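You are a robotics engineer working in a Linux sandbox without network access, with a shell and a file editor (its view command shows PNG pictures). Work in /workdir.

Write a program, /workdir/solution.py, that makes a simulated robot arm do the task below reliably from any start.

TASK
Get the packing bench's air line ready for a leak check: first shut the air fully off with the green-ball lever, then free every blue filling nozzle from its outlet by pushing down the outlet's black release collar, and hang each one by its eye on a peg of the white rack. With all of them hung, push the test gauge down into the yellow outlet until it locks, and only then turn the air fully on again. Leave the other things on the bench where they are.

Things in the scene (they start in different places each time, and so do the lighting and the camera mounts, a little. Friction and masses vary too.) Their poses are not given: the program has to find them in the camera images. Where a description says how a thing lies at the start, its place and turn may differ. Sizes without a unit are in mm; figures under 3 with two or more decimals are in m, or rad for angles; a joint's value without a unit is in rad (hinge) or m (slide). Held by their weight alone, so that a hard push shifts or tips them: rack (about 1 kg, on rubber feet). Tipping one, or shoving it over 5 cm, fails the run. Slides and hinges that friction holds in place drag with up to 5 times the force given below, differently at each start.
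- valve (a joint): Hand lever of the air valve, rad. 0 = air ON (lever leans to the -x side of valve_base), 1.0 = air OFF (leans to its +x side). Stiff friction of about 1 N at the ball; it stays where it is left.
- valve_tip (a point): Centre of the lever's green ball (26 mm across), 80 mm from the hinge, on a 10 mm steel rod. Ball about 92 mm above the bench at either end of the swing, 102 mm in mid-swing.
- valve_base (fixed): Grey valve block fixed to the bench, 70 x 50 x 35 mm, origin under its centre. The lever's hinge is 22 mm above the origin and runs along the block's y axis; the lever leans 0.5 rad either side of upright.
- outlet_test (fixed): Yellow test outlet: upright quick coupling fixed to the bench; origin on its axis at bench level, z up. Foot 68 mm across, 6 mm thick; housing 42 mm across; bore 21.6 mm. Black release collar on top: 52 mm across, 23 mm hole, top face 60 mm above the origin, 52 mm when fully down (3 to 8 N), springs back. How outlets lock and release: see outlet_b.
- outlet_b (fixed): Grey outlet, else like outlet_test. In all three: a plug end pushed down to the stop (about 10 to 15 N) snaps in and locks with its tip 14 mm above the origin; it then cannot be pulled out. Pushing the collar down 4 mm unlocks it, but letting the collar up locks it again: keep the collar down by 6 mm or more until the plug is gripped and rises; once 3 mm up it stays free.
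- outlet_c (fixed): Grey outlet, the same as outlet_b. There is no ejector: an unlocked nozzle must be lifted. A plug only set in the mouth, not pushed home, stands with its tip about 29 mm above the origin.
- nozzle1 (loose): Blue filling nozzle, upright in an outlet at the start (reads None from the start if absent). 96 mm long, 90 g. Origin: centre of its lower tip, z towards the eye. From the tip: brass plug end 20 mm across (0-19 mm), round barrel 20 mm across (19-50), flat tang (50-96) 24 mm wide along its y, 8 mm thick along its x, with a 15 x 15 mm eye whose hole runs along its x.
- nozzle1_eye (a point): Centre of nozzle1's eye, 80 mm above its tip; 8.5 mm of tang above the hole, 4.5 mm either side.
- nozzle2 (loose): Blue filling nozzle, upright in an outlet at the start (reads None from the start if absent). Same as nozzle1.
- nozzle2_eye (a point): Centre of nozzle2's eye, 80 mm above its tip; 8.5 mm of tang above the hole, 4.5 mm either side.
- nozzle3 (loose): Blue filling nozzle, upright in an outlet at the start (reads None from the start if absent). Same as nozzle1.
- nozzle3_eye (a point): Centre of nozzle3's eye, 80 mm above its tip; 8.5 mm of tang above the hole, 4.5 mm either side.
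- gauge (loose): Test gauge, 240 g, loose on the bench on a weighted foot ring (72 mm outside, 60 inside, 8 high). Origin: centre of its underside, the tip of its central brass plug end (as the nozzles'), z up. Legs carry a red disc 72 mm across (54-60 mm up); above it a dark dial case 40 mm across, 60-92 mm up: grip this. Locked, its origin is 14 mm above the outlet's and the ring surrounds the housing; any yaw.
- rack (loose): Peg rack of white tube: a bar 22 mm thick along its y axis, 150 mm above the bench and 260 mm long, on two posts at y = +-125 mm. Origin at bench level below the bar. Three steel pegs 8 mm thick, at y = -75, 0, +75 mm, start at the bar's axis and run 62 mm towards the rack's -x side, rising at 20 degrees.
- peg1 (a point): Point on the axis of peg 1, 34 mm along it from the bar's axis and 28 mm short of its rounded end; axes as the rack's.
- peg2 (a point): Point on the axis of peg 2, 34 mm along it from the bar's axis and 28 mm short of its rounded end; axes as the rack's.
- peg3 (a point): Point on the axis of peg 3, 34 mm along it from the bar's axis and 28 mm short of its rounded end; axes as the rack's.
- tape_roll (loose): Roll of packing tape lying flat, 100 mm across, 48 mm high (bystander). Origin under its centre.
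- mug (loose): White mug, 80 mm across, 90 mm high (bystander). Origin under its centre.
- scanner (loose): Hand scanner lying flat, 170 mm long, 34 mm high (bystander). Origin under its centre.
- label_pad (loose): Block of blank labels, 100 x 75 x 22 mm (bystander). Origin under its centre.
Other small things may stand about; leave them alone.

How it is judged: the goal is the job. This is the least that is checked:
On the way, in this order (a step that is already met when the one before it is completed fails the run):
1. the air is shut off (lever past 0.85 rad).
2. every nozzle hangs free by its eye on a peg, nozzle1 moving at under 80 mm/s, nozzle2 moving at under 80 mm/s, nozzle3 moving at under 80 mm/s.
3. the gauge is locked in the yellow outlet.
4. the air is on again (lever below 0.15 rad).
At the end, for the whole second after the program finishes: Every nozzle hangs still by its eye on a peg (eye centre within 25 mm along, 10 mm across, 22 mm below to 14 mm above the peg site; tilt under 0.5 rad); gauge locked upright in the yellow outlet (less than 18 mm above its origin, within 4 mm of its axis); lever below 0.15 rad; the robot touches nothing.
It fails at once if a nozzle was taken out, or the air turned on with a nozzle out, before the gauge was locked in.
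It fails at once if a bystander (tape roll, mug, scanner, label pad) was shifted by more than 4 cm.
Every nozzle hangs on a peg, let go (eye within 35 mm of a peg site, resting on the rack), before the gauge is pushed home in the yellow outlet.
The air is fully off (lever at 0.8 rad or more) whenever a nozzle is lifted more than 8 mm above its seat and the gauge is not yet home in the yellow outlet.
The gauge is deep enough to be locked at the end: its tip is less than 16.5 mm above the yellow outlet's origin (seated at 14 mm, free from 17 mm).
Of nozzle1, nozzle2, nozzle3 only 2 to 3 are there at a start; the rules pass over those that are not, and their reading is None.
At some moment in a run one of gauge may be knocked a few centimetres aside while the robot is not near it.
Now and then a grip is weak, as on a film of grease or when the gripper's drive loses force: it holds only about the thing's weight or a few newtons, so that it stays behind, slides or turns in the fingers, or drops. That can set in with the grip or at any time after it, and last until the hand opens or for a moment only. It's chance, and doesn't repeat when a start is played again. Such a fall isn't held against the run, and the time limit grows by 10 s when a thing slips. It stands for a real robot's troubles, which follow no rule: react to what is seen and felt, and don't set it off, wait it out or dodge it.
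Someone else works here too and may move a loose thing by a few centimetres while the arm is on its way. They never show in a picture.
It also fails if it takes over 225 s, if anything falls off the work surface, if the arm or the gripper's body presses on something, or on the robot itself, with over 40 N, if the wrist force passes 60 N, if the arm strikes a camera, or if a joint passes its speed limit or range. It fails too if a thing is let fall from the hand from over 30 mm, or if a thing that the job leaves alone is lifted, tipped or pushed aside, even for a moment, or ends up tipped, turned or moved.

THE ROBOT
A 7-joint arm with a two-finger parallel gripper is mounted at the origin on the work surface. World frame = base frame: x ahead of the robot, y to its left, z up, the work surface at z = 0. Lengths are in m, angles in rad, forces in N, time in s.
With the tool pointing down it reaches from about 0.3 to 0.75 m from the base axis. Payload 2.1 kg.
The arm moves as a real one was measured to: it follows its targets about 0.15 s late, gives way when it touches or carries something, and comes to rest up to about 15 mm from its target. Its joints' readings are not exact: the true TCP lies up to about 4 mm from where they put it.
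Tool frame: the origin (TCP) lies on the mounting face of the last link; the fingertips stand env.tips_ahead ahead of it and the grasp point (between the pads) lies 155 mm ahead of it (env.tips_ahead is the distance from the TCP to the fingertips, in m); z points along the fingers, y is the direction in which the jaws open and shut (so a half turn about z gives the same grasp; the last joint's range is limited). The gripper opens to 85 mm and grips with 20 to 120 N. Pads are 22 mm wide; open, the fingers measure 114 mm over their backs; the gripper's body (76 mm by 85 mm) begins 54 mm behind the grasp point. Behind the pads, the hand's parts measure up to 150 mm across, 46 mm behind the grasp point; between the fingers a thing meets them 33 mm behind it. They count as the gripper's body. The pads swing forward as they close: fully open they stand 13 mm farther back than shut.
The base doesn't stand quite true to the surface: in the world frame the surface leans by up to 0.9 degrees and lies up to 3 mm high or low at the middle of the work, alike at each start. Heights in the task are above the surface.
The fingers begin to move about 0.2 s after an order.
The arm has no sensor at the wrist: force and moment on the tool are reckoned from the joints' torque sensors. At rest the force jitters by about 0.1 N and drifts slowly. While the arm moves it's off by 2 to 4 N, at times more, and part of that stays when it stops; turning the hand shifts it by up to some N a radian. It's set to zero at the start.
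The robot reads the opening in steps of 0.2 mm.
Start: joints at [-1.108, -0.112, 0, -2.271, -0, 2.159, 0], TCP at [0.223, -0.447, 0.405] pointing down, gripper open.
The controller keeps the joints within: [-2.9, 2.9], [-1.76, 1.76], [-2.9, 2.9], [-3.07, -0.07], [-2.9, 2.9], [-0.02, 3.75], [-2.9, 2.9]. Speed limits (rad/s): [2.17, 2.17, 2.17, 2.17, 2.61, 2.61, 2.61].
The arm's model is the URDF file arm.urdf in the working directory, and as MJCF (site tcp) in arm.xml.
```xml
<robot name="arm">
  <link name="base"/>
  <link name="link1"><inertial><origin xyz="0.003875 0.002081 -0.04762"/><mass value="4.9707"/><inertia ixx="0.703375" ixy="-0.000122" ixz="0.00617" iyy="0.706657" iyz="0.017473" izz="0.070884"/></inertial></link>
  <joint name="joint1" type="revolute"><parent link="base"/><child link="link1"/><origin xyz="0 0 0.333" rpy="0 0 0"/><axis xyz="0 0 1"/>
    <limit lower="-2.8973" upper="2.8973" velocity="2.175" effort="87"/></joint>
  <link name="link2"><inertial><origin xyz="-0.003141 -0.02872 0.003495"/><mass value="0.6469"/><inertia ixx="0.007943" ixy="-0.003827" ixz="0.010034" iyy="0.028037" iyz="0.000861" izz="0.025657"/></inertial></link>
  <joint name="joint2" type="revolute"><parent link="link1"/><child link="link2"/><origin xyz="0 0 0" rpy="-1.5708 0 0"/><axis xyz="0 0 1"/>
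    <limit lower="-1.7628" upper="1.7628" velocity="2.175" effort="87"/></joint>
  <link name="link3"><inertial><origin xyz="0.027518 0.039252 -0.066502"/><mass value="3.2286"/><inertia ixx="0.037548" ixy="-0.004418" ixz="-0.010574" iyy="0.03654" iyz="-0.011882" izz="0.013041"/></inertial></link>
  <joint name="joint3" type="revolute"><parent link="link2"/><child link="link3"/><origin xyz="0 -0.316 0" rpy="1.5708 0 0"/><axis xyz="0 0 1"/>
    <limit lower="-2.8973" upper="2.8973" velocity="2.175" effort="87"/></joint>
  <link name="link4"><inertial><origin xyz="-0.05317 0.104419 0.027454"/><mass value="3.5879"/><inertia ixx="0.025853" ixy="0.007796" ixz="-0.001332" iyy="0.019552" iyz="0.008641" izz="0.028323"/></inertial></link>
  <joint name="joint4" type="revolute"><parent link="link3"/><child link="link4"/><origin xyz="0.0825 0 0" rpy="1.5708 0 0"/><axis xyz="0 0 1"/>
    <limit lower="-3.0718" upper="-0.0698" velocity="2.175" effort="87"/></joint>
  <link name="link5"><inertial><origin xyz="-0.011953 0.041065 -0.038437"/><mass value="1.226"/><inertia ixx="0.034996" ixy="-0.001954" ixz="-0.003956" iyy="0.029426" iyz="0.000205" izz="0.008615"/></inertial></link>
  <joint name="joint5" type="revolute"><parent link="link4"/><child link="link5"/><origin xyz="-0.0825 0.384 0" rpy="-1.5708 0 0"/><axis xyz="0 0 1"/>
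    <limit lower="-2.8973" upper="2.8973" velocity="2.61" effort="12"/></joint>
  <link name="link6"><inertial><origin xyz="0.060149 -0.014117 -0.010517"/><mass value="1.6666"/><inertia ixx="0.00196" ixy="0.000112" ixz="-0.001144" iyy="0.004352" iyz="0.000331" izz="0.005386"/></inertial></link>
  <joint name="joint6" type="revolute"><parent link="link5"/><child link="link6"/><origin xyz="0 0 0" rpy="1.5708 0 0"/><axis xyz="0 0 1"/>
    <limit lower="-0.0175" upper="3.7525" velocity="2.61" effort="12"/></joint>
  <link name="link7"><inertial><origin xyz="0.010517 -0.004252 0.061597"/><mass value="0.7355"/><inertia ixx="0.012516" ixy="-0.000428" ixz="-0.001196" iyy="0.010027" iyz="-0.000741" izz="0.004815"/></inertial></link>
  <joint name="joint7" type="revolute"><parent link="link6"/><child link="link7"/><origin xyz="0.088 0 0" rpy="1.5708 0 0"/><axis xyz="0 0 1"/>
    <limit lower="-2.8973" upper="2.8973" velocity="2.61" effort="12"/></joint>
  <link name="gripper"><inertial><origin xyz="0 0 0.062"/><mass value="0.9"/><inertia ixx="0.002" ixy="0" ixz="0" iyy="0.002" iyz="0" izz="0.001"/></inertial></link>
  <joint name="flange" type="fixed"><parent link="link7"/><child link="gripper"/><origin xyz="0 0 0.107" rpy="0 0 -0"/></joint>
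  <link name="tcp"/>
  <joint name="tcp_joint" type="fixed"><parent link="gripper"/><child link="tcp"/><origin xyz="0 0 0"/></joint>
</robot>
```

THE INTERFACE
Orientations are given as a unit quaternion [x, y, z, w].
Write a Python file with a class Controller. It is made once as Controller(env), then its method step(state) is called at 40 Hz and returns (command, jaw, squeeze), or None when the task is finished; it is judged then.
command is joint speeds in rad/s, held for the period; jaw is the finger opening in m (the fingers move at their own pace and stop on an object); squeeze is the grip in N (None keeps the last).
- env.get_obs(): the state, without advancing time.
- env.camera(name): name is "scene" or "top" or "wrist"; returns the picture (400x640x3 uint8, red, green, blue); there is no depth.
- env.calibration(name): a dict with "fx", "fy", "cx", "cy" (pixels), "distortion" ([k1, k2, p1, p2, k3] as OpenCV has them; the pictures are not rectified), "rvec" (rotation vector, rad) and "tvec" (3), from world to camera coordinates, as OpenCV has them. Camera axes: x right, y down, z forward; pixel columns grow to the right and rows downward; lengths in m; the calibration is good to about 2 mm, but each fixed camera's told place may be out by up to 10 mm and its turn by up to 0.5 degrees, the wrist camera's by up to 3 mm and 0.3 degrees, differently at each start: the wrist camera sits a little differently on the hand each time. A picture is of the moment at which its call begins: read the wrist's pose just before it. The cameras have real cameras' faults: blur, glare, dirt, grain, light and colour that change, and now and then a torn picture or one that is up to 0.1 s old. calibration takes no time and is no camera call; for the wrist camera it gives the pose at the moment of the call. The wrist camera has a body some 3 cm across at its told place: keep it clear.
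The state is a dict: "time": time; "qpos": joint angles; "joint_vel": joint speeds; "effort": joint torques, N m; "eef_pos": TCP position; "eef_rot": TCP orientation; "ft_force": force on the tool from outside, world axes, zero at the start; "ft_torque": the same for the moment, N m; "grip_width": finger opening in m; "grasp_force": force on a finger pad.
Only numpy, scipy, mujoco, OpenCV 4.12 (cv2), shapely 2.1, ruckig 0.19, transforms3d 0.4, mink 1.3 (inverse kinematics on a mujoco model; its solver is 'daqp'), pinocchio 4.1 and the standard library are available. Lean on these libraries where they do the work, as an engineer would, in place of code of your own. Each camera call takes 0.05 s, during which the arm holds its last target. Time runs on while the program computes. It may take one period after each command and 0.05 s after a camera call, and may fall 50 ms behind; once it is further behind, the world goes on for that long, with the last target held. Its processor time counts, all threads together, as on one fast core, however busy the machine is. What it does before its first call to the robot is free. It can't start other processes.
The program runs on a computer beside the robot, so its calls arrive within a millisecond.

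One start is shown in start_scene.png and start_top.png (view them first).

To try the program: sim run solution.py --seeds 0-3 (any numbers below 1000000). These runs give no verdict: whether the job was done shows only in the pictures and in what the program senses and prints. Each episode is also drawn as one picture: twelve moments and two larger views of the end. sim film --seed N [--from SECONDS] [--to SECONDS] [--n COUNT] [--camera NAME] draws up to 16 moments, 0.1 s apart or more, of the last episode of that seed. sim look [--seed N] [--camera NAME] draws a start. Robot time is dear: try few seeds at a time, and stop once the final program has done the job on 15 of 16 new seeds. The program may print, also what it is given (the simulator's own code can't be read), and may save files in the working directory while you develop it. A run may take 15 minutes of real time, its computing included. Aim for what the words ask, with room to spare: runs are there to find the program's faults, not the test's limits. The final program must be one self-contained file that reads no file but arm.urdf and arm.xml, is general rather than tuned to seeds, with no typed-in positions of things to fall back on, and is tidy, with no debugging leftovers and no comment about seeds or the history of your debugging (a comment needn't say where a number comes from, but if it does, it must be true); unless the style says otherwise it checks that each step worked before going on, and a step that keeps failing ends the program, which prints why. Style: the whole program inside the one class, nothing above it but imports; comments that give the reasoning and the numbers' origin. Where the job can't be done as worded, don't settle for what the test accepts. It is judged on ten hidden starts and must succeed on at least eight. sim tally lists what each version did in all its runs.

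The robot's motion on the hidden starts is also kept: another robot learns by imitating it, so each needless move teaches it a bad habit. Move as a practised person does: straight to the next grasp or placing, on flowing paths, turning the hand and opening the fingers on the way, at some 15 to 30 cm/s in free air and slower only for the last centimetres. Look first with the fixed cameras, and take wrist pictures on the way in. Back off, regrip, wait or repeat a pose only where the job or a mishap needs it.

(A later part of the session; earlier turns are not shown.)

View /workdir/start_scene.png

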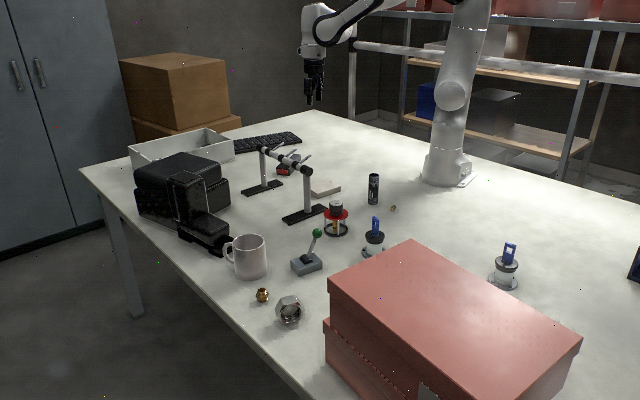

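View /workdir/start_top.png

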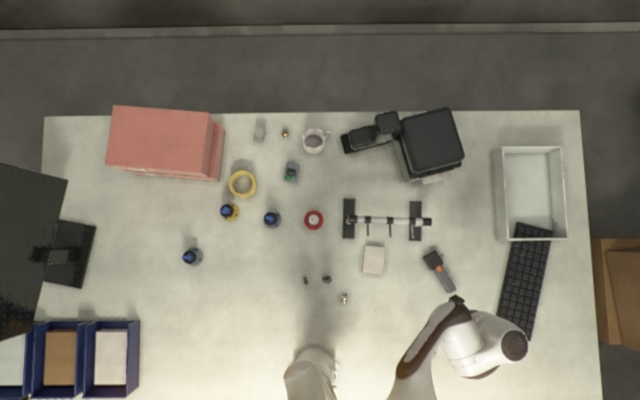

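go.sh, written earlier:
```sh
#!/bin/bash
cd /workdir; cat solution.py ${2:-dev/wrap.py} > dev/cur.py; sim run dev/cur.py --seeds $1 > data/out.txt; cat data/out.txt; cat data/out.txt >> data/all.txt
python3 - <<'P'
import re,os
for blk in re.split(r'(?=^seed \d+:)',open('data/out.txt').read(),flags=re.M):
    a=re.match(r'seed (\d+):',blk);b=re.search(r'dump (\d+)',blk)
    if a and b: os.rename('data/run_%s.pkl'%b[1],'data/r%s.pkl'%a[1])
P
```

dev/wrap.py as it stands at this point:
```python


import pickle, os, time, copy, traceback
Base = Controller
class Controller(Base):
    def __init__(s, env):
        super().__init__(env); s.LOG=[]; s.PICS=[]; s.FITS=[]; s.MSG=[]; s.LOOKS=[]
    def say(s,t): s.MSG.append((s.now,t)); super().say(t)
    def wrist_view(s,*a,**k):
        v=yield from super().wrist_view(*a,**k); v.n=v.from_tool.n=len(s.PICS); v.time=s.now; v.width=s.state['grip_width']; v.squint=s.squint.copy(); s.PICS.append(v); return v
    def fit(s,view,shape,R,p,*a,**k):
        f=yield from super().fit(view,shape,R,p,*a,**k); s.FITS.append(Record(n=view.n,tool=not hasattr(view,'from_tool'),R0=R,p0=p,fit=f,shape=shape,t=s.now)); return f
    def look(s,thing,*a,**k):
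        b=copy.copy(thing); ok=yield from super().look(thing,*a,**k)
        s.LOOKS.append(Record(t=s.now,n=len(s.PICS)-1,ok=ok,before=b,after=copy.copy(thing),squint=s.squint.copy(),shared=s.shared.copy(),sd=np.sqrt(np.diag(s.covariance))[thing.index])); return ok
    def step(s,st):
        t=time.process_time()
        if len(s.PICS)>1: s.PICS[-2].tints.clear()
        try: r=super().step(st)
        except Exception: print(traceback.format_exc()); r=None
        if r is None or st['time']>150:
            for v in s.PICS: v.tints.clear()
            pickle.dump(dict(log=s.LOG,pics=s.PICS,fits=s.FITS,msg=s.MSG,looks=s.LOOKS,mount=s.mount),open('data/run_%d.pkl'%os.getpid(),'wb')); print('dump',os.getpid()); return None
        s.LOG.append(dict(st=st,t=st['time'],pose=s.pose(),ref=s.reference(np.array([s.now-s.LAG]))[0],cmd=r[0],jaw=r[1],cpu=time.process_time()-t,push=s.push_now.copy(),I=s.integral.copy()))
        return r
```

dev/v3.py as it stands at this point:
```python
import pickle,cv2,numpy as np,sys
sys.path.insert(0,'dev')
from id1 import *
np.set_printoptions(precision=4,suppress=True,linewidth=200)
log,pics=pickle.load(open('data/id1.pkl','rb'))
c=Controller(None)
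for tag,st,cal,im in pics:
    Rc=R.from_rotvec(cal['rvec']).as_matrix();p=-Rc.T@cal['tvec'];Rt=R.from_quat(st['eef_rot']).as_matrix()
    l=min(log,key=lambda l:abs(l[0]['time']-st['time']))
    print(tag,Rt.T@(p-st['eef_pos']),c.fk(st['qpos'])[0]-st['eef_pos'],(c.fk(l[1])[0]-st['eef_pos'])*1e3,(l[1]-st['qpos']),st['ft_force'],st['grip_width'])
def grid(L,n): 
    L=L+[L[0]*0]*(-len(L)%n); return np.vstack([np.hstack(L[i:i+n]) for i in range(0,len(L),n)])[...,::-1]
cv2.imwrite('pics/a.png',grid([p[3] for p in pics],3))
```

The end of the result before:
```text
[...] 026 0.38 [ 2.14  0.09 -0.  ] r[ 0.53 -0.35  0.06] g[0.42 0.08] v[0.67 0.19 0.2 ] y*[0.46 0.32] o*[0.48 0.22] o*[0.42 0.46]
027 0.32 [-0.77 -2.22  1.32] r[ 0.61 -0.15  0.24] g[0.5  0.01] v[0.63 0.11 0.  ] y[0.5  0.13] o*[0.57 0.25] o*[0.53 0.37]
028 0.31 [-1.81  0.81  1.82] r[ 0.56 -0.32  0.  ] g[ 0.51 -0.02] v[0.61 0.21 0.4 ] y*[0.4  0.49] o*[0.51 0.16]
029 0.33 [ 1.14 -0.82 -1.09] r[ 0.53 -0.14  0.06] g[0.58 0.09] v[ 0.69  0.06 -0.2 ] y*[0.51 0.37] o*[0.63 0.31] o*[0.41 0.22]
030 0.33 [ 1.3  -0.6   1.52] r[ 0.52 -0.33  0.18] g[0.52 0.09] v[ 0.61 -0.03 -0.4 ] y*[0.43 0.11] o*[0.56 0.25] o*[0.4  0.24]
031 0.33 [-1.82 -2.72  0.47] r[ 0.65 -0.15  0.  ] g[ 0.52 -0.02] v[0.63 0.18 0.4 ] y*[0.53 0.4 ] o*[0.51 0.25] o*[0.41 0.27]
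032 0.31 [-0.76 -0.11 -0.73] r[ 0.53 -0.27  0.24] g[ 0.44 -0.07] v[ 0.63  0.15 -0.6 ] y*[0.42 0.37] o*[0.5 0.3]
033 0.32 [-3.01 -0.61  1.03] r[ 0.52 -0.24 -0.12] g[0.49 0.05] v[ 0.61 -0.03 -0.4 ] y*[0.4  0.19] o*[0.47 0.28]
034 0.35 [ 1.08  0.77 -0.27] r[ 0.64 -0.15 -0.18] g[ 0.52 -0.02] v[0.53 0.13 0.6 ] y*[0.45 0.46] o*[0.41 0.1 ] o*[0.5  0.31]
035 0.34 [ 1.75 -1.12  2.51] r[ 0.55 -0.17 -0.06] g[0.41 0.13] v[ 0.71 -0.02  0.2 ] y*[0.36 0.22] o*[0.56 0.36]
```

```bash
cd /workdir; sed -i 's/(radius > 0.3) \& (radius < 0.78)/(radius > 0.3) \& (radius < 0.74)/' solution.py; dev/go.sh 0; python3 dev/rep.py 0
```

```text
seed 0: stopped at 54.74 s: the program stopped with an error, or used up its computing time (54.74 s, 0.12 s of it while the program computed)
  peaks (forces smoothed over 0.04 s; joint_speed as a share of its limit): {'wrist_N': 30.08, 'joint_speed': 0.54}; upsets: ['gauge knocked at 38.7 s']
  printed:
    Traceback (most recent call last):
      File "/workdir/dev/cur.py", line 1071, in step
        pickle.dump(dict(log=s.LOG,pics=s.PICS,fits=s.FITS,msg=s.MSG,looks=s.LOOKS,mount=s.mount),open('data/run_%d.pkl'%os.getpid(),'wb')); print('dump',os.getpid()); return None
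        ~~~~~~~~~~~^^^^^^^^^^^^^^^^^^^^^^^^^^^^^^^^^^^^^^^^^^^^^^^^^^^^^^^^^^^^^^^^^^^^^^^^^^^^^^^^^^^^^^^^^^^^^^^^^^^^^^^^^^^^^^^^^^^^^^^^
    OSError: [Errno 27] File too large
      0.1 s  2 nozzles seen
      4.5 s  grip 24.2 mm 28 N
      6.7 s  air off, lever at 0.99 rad
      9.4 s  collar down 4.8 mm, 17.3 N
      9.7 s  grip 24.1 mm 25 N
     10.7 s  hold [-2.1 -1.1  5.3] 0.70
     14.0 s  hold [ 0.6 -1.2  4.2] 0.52
     16.3 s  hold [ 0.5 -1.2  3.3] 0.51
     17.4 s  nozzle hung
     21.9 s  collar down 3.8 mm, 18.5 N
     22.2 s  grip 24.1 mm 36 N
     23.1 s  hold [-2.3 -1.6  0.3] 0.49
     27.6 s  hold [-1.9 -1.5  0.4] 0.47
     29.9 s  hold [-2.5 -1.7  0.7] 0.41
     30.9 s  nozzle hung
     34.2 s  grip 38.6 mm 60 N
     37.9 s  hold [-2.3 -0.   0.6] 0.02
     41.8 s  grip 38.6 mm 60 N
     45.7 s  hold [-0.9  0.6 -3.2] 0.95
     48.4 s  gauge at 14.9 mm, 27.9 N
     48.6 s  hold [-2.2  0.6 -3.6] 0.97
     52.4 s  grip 24.2 mm 28 N
     54.4 s  air on, lever at 0.00 rad
     54.7 s  done
seed 0 drawn, picture: /workdir/pics/film_38_0.png
1 run
Traceback (most recent call last):
  File "/workdir/dev/rep.py", line 6, in <module>
    d=pickle.load(open('data/r%s.pkl'%sys.argv[1],'rb'));t0,t1=(float(sys.argv[2]),float(sys.argv[3])) if len(sys.argv)>2 else (0,999)
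                  ~~~~^^^^^^^^^^^^^^^^^^^^^^^^^^^^^^^^^
FileNotFoundError: [Errno 2] No such file or directory: 'data/r0.pkl'
```

View /workdir/pics/film_38_0.png

```bash
cd /workdir; ls -la data/run_*; df -h . | tail -1
```

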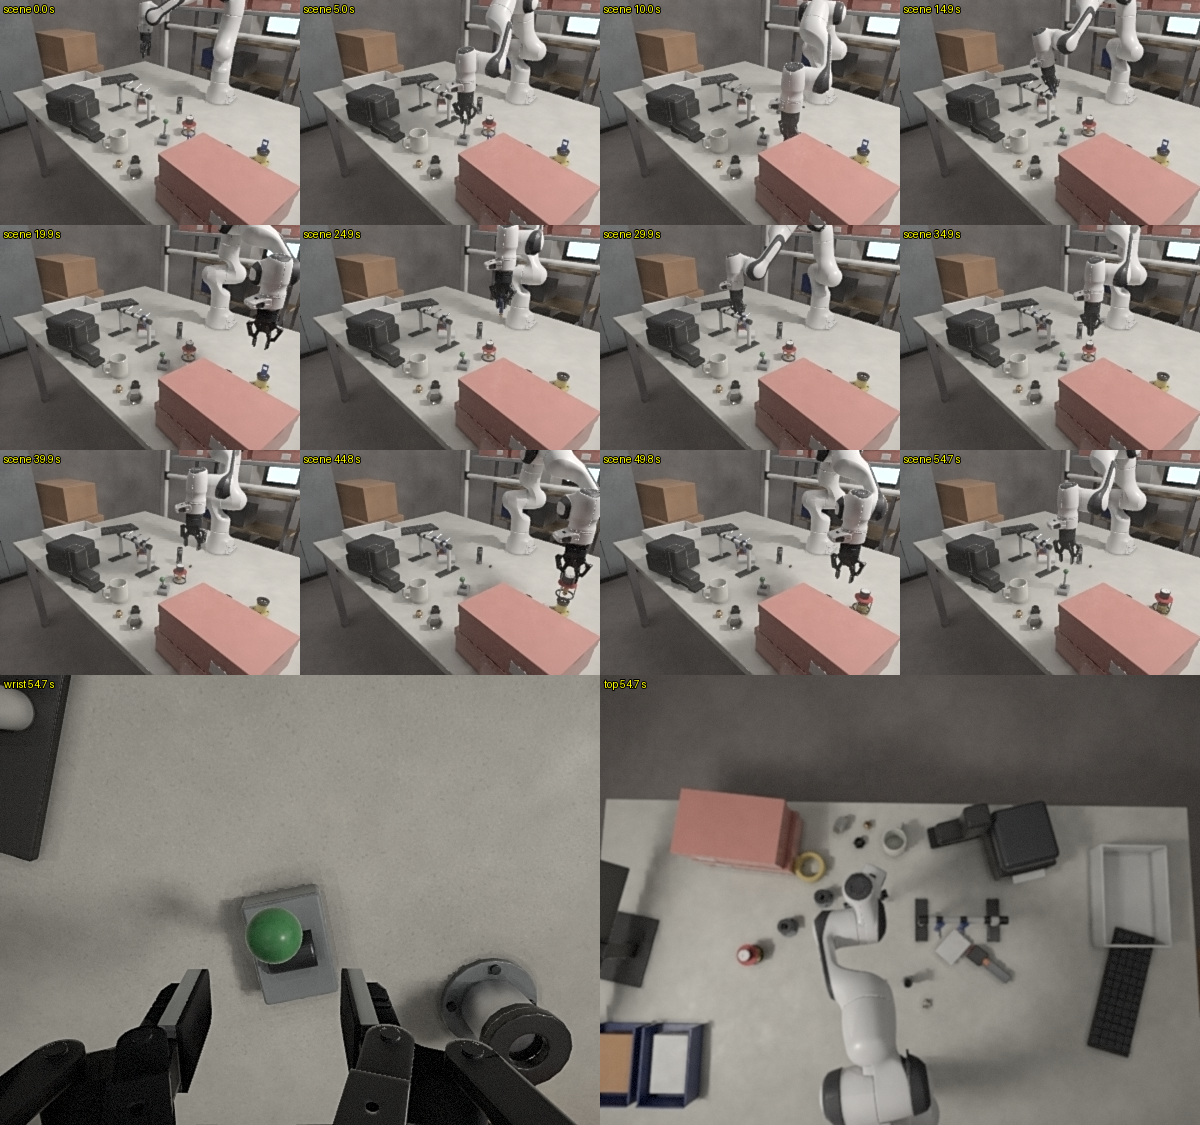

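```text
-rw-r--r-- 1 agent agent 67108864 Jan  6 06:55 data/run_20083.pkl
/dev/vda        252G  2.9G   79G   4% /
```

```bash
cd /workdir; rm data/run_*; python3 - <<'E'
s=open('dev/wrap.py').read()
s=s.replace("for v in s.PICS: v.tints.clear()","""for v in s.PICS:
                v.tints.clear(); v.image=cv2.imencode('.png',v.image,[cv2.IMWRITE_PNG_COMPRESSION,1])[1]; v.mask=cv2.imencode('.png',v.mask)[1]; v.from_tool.image=v.from_tool.mask=None
            imgs=[v.image for v in s.PICS]
            for v in s.PICS: v.image=None
            for k in range(0,len(imgs),70): pickle.dump(imgs[k:k+70],open('data/run_%d_%d.img'%(os.getpid(),k//70),'wb'))""")
open('dev/wrap.py','w').write(s)
s=open('dev/go.sh').read()
s=s.replace("import re,os","import re,os,glob,pickle").replace("os.rename('data/run_%s.pkl'%b[1],'data/r%s.pkl'%a[1])","""
        d=pickle.load(open('data/run_%s.pkl'%b[1],'rb'));im=sum((pickle.load(open(f,'rb')) for f in sorted(glob.glob('data/run_%s_*.img'%b[1]))),[])
        for v,i in zip(d['pics'],im):v.image=i
        pickle.dump(d,open('data/r%s.pkl'%a[1],'wb'))
        for f in glob.glob('data/run_%s[._]*'%b[1]):os.remove(f)""")
open('dev/go.sh','w').write(s)
open('dev/load.py','w').write('''import pickle,cv2
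def load(n):
    d=pickle.load(open('data/r%s.pkl'%n,'rb'))
    for v in d['pics']:
        v.image=v.from_tool.image=cv2.imdecode(v.image,1);v.mask=v.from_tool.mask=cv2.imdecode(v.mask,0)
    return d
''')
s=open('dev/rep.py').read()
s=s.replace("d=pickle.load(open('data/r%s.pkl'%sys.argv[1],'rb'))","from load import load\nd=load(sys.argv[1])")
open('dev/rep.py','w').write(s)
E
dev/go.sh 0-1; python3 dev/rep.py 0
```

View /workdir/pics/b.png

View /workdir/pics/a.png

```text
seed 0: ran (49.11 s, 0.53 s of it while the program computed)
  peaks (forces smoothed over 0.04 s; joint_speed as a share of its limit): {'wrist_N': 29.84, 'joint_speed': 0.54}; upsets: ['gauge knocked at 42.2 s']
  printed:
      0.1 s  2 nozzles seen
      4.5 s  grip 24.2 mm 28 N
      6.7 s  air off, lever at 0.99 rad
      9.4 s  collar down 5.1 mm, 17.3 N
      9.7 s  grip 24.1 mm 26 N
     10.7 s  hold [-0.2 -1.   5.4] 0.53
     14.0 s  hold [ 0.5 -1.3  3.5] 0.52
     16.3 s  hold [ 0.5 -1.4  2.9] 0.51
     17.3 s  nozzle hung
     21.8 s  collar down 4.3 mm, 16.9 N
     22.1 s  grip 24.1 mm 35 N
     23.1 s  hold [-1.8 -1.6  0.1] 0.50
     27.6 s  hold [-1.6 -1.5  0.5] 0.46
     29.8 s  hold [-1.8 -1.7  0.7] 0.41
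     30.9 s  nozzle hung
     34.2 s  grip 38.6 mm 60 N
     37.9 s  hold [-1.2  0.7 -3.3] 0.95
     40.6 s  gauge at 15.0 mm, 27.8 N
     40.7 s  hold [-2.2  0.7 -3.6] 0.97
     44.9 s  grip 24.2 mm 27 N
     47.1 s  air on, lever at 0.01 rad
     47.4 s  done
    dump 25044
seed 1: ran (151.61 s, 0.36 s of it while the program computed)
  peaks (forces smoothed over 0.04 s; joint_speed as a share of its limit): {'wrist_N': 31.76, 'joint_speed': 0.32}
  printed:
      0.1 s  2 nozzles seen
      4.1 s  grip 24.2 mm 28 N
    dump 25045
seed 0 drawn, picture: /workdir/pics/film_40_0.png
seed 1 drawn, picture: /workdir/pics/film_40_1.png
2 run
mount [ 1.3 -1.5 -0.4]
  2.4 #1 valve  1 v0.28 est [610.4  88.2  60.8] [15.2  0.3  0.1] fit-est [-4.8 -8.8  5.4] 0.43 n99 sq [ 0.9  3.8 -0.1] sz-0.2 sh [ 1.  -0.5  5.2]
  2.6 #2 valve  1 v0.27 est [611.5  86.6  60.5] [14.9  0.5  0.1] fit-est [-0.1 -2.   0.3] 0.52 n84 sq [ 0.9  5.5 -0. ] sz-0.2 sh [1.  0.  7.5]
  3.4 #3 valve  1 v0.09 est [612.6  89.   58.9] [16.5  1.3 -0.3] fit-est [-1.8 -0.  -0.4] 0.48 n177 sq [ 0.9 12.4 -0.6] sz-0.2 sh [  1.4 -10.3  18.2]
  7.0 #7 outlet 1 v0.05 est [606.  246.8  69.1] [-13.1  -0.2  -0.5] fit-est [ 0.9 -0.5 -1.5] 0.85 n230 sq [ 9.5  4.2 -0.5] sz-0.1 sh [  1.7 -11.    1.1]
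  7.2 #8 outlet 1 v0.19 est [606.  247.1  68.4] [-13.9  -0.3  -0.6] fit-est [ 0.3  0.4 -0.7] 0.88 n243 sq [10.8  3.1 -0.4] sz-0.0 sh [  1.4 -12.4  -0.5]
  7.3 #9 outlet 1 v0.28 est [606.3 247.2  67.4] [-14.5  -0.3  -0.6] fit-est [ 0.5  0.7 -1.7] 0.85 n202 sq [8.8 2.  0.6] sz0.1 sh [  0.9 -12.9  -0.4]
  7.5 #10 outlet 1 v0.22 est [606.4 247.1  67.1] [-14.6  -0.4  -0.6] fit-est [ 0.5 -0.7 -1.1] 0.83 n202 sq [7.  1.5 1.4] sz0.2 sh [  0.7 -13.6  -0.9]
  7.6 #11 outlet 1 v0.14 est [606.4 246.9  67.1] [-14.6  -0.4  -0.6] fit-est [ 0.4 -1.6 -0.5] 0.82 n187 sq [6.1 1.4 1.2] sz0.3 sh [  0.7 -13.6  -1.4]
 12.5 #13 rack   1 v0.27 est [ 522.2 -221.9  163.5] [-0.2 -0.1 -0.7] fit-est [-0.7 -1.3  0.1] 0.90 n162 sq [6.1 2.  1. ] sz-0.0 sh [  0.6 -13.2  -1.6]
 12.6 #14 rack   1 v0.27 est [ 522.5 -223.1  162.8] [-0.  -0.1 -0.7] fit-est [ 0.3 -0.6 -0.9] 0.87 n157 sq [6.4 2.3 0.8] sz0.1 sh [  0.3 -12.2  -2. ]
 12.8 #15 rack   1 v0.23 est [ 522.4 -222.8  163. ] [-0.  -0.1 -0.7] fit-est [-0.6 -0.1  0.7] 0.92 n165 sq [5.8 2.3 1. ] sz0.0 sh [  0.4 -12.3  -2.2]
 12.9 #16 rack   1 v0.14 est [ 522.3 -223.2  163. ] [ 0.  -0.1 -0.6] fit-est [ 0.1 -0.1 -0.1] 0.97 n185 sq [5.9 2.3 1. ] sz0.0 sh [  0.4 -12.2  -2.2]
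 19.5 #20 yellow 1 v0.28 est [410.1 475.8  62.9] [ 4.4 -0.3 -0.8] fit-est [-0.8  6.7 -0.1] 0.88 n223 sq [5.1 1.5 0.8] sz0.3 sh [ -0.  -12.9  -4.3]
 19.7 #21 yellow 1 v0.27 est [409.7 477.4  63.1] [ 4.8 -0.3 -0.7] fit-est [-0.8  4.3 -0.1] 0.84 n216 sq [4.8 0.8 0.8] sz0.3 sh [ -0.  -12.5  -4.5]
 19.8 #22 yellow 1 v0.28 est [409.2 479.2  63.4] [ 5.4 -0.3 -0.7] fit-est [-0.6  2.2 -0.2] 0.85 n218 sq [4.7 0.3 0.5] sz0.3 sh [  0.  -12.   -4.4]
 20.0 #23 yellow 1 v0.26 est [408.4 480.8  63.5] [ 6.  -0.3 -0.6] fit-est [-0.2  0.2  0.5] 0.82 n220 sq [ 4.5 -1.  -0.5] sz0.3 sh [  0.  -11.8  -3.5]
 25.6 #25 rack   1 v0.28 est [ 522.2 -222.9  162.8] [ 0.1 -0.1 -0.6] fit-est [-0.6 -0.4  0.8] 0.93 n40 sq [ 4.6 -1.  -0.5] sz-0.1 sh [ -0.  -11.7  -3.5]
 25.8 #26 rack   1 v0.26 est [ 522.5 -222.9  162.6] [ 0.1 -0.1 -0.6] fit-est [ 2.9 -3.1 -4.4] 0.96 n50 sq [ 4.5 -0.7 -0.5] sz-0.1 sh [ -0.  -11.8  -3.6]
 25.9 #27 rack   1 v0.26 est [ 522.2 -222.9  162.7] [ 0.1 -0.1 -0.6] fit-est [-0.5 -0.3  0.8] 0.86 n104 sq [ 4.6 -0.9 -0.4] sz-0.1 sh [  0.  -11.7  -3.3]
 26.6 #28 rack   1 v0.00 est [ 522.6 -223.4  162.1] [ 0.1 -0.1 -0.6] fit-est [ 0.1 -0.2 -0.1] 0.98 n99 sq [ 5.7 -0.9 -0.7] sz-0.1 sh [ -0.1 -11.   -3.2]
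 32.0 #32 gauge  1 v0.28 est [458.3 131.3  57.1] [-0.  -0.2 -0.6] fit-est [ 0.4 -0.9 -1.9] 0.95 n77 sq [ 6.2 -0.8 -0.9] sz0.4 sh [ -0.5 -10.8  -3.1]
 32.1 #33 gauge  1 v0.27 est [458.3 130.4  56.9] [-0.  -0.2 -0.6] fit-est [ 0.2 -0.5 -1.3] 0.91 n78 sq [ 6.2 -0.8 -0.9] sz0.4 sh [ -0.6 -10.8  -3. ]
 32.3 #34 gauge  1 v0.27 est [458.3 129.5  57. ] [-0.  -0.1 -0.6] fit-est [ 0.1 -0.3 -0.6] 0.97 n82 sq [ 6.3 -0.9 -1.1] sz0.4 sh [ -0.6 -10.8  -2.9]
 32.4 #35 gauge  1 v0.29 est [458.1 129.6  57.1] [-0.  -0.1 -0.6] fit-est [-0.  -0.7  0.2] 0.96 n91 sq [ 6.6 -1.4 -1.4] sz0.3 sh [ -0.6 -10.6  -2.4]
 32.6 #36 gauge  1 v0.25 est [457.7 129.8  57.3] [-0.  -0.  -0.6] fit-est [-0.  -1.2  1. ] 0.98 n103 sq [ 7.1 -2.7 -1.9] sz0.2 sh [ -0.6 -10.3  -1.2]
 35.9 #37 yellow 0 v0.29 est [408.  481.   63.8] [ 6.1 -0.2 -0.5] fit-est [-0.2  1.4  0.2] 0.93 n144 sq [ 7.1 -2.7 -1.9] sz0.3 sh [ -0.6 -10.3  -1.2]
 36.1 #38 yellow 0 v0.27 est [408.  481.   63.8] [ 6.1 -0.2 -0.5] fit-est [-0.2  1.3  0.1] 0.91 n143 sq [ 7.1 -2.7 -1.9] sz0.3 sh [ -0.6 -10.3  -1.2]
 36.2 #39 yellow 0 v0.26 est [408.  481.   63.8] [ 6.1 -0.2 -0.5] fit-est [-0.   1.1 -0.1] 0.89 n145 sq [ 7.1 -2.7 -1.9] sz0.3 sh [ -0.6 -10.3  -1.2]
 36.4 #40 yellow 0 v0.26 est [408.  481.   63.8] [ 6.1 -0.2 -0.5] fit-est [ 0.1  0.8 -0.9] 0.95 n107 sq [ 7.1 -2.7 -1.9] sz0.3 sh [ -0.6 -10.3  -1.2]
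 36.5 #41 yellow 0 v0.17 est [408.  481.   63.8] [ 6.1 -0.2 -0.5] fit-est [-0.4 -0.3  0.7] 0.94 n84 sq [ 7.1 -2.7 -1.9] sz0.3 sh [ -0.6 -10.3  -1.2]
 36.7 #42 yellow 0 v0.10 est [408.  481.   63.8] [ 6.1 -0.2 -0.5] fit-est [-0.6 -0.3  2.8] 0.96 n60 sq [ 7.1 -2.7 -1.9] sz0.3 sh [ -0.6 -10.3  -1.2]
 36.8 #43 yellow 0 v0.14 est [408.  481.   63.8] [ 6.1 -0.2 -0.5] fit-est [-0.7 -0.2  4.3] 0.98 n38 sq [ 7.1 -2.7 -1.9] sz0.3 sh [ -0.6 -10.3  -1.2]
 37.0 #44 yellow 0 v0.10 est [408.  481.   63.8] [ 6.1 -0.2 -0.5] fit-est [-0.8  0.   4.3] 0.98 n38 sq [ 7.1 -2.7 -1.9] sz0.3 sh [ -0.6 -10.3  -1.2]
 37.1 #45 yellow 0 v0.00 est [408.  481.   63.8] [ 6.1 -0.2 -0.5] fit-est [-0.8  0.1  4. ] 0.98 n36 sq [ 7.1 -2.7 -1.9] sz0.3 sh [ -0.6 -10.3  -1.2]
 37.3 #46 yellow 0 v0.00 est [408.  481.   63.8] [ 6.1 -0.2 -0.5] fit-est [-1.  -0.1  4.1] 0.95 n37 sq [ 7.1 -2.7 -1.9] sz0.3 sh [ -0.6 -10.3  -1.2]
 37.4 #47 yellow 0 v0.01 est [408.  481.   63.8] [ 6.1 -0.2 -0.5] fit-est [-0.8 -0.2  3.2] 0.95 n36 sq [ 7.1 -2.7 -1.9] sz0.3 sh [ -0.6 -10.3  -1.2]
 37.6 #48 yellow 0 v0.00 est [408.  481.   63.8] [ 6.1 -0.2 -0.5] fit-est [-0.8 -0.2  3.1] 0.95 n36 sq [ 7.1 -2.7 -1.9] sz0.3 sh [ -0.6 -10.3  -1.2]
 37.7 #49 yellow 0 v0.00 est [408.  481.   63.8] [ 6.1 -0.2 -0.5] fit-est [-0.8 -0.   3.6] 0.98 n37 sq [ 7.1 -2.7 -1.9] sz0.3 sh [ -0.6 -10.3  -1.2]
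 42.9 #52 valve  0 v0.28 est [609.8  89.5  59.2] [17.4  0.5 -0.5] fit-est [-5.6 12.4 -2.3] 0.32 n143 sq [ 7.1 -2.7 -1.9] sz-0.3 sh [ -0.6 -10.3  -1.2]
 43.0 #53 valve  0 v0.27 est [609.8  89.5  59.2] [17.4  0.5 -0.5] fit-est [-9.5 15.3  3.1] 0.33 n146 sq [ 7.1 -2.7 -1.9] sz-0.3 sh [ -0.6 -10.3  -1.2]
 43.2 #54 valve  0 v0.24 est [609.8  89.5  59.2] [17.4  0.5 -0.5] fit-est [-9.7 15.9  2.9] 0.27 n154 sq [ 7.1 -2.7 -1.9] sz-0.3 sh [ -0.6 -10.3  -1.2]
 43.3 #55 valve  1 v0.15 est [609.7  91.4  59.2] [16.9  0.6 -0.4] fit-est [-8.1 15.1  0.5] 0.37 n162 sq [ 7.  -2.8 -2. ] sz-0.3 sh [ -0.6 -10.1  -0.7]
 43.5 #56 valve  1 v0.05 est [607.2  96.3  59.7] [17.1  0.6 -0.4] fit-est [-5.3  9.2  0.7] 0.36 n162 sq [ 7.1 -3.5 -2.3] sz-0.2 sh [ -0.4 -10.1  -0.2]
 43.6 #57 valve  1 v0.01 est [604.9  99.3  60.6] [17.8  0.7 -0.5] fit-est [-3.9  3.7  2.8] 0.45 n165 sq [ 7.1 -3.6 -2.5] sz-0.2 sh [ -0.2 -10.4   0. ]
 43.8 #58 valve  1 v0.15 est [603.8 100.5  61. ] [18.2  0.7 -0.5] fit-est [-2.7  2.6  2.6] 0.45 n173 sq [ 7.2 -3.7 -2.6] sz-0.2 sh [ -0.  -10.5   0.2]
```

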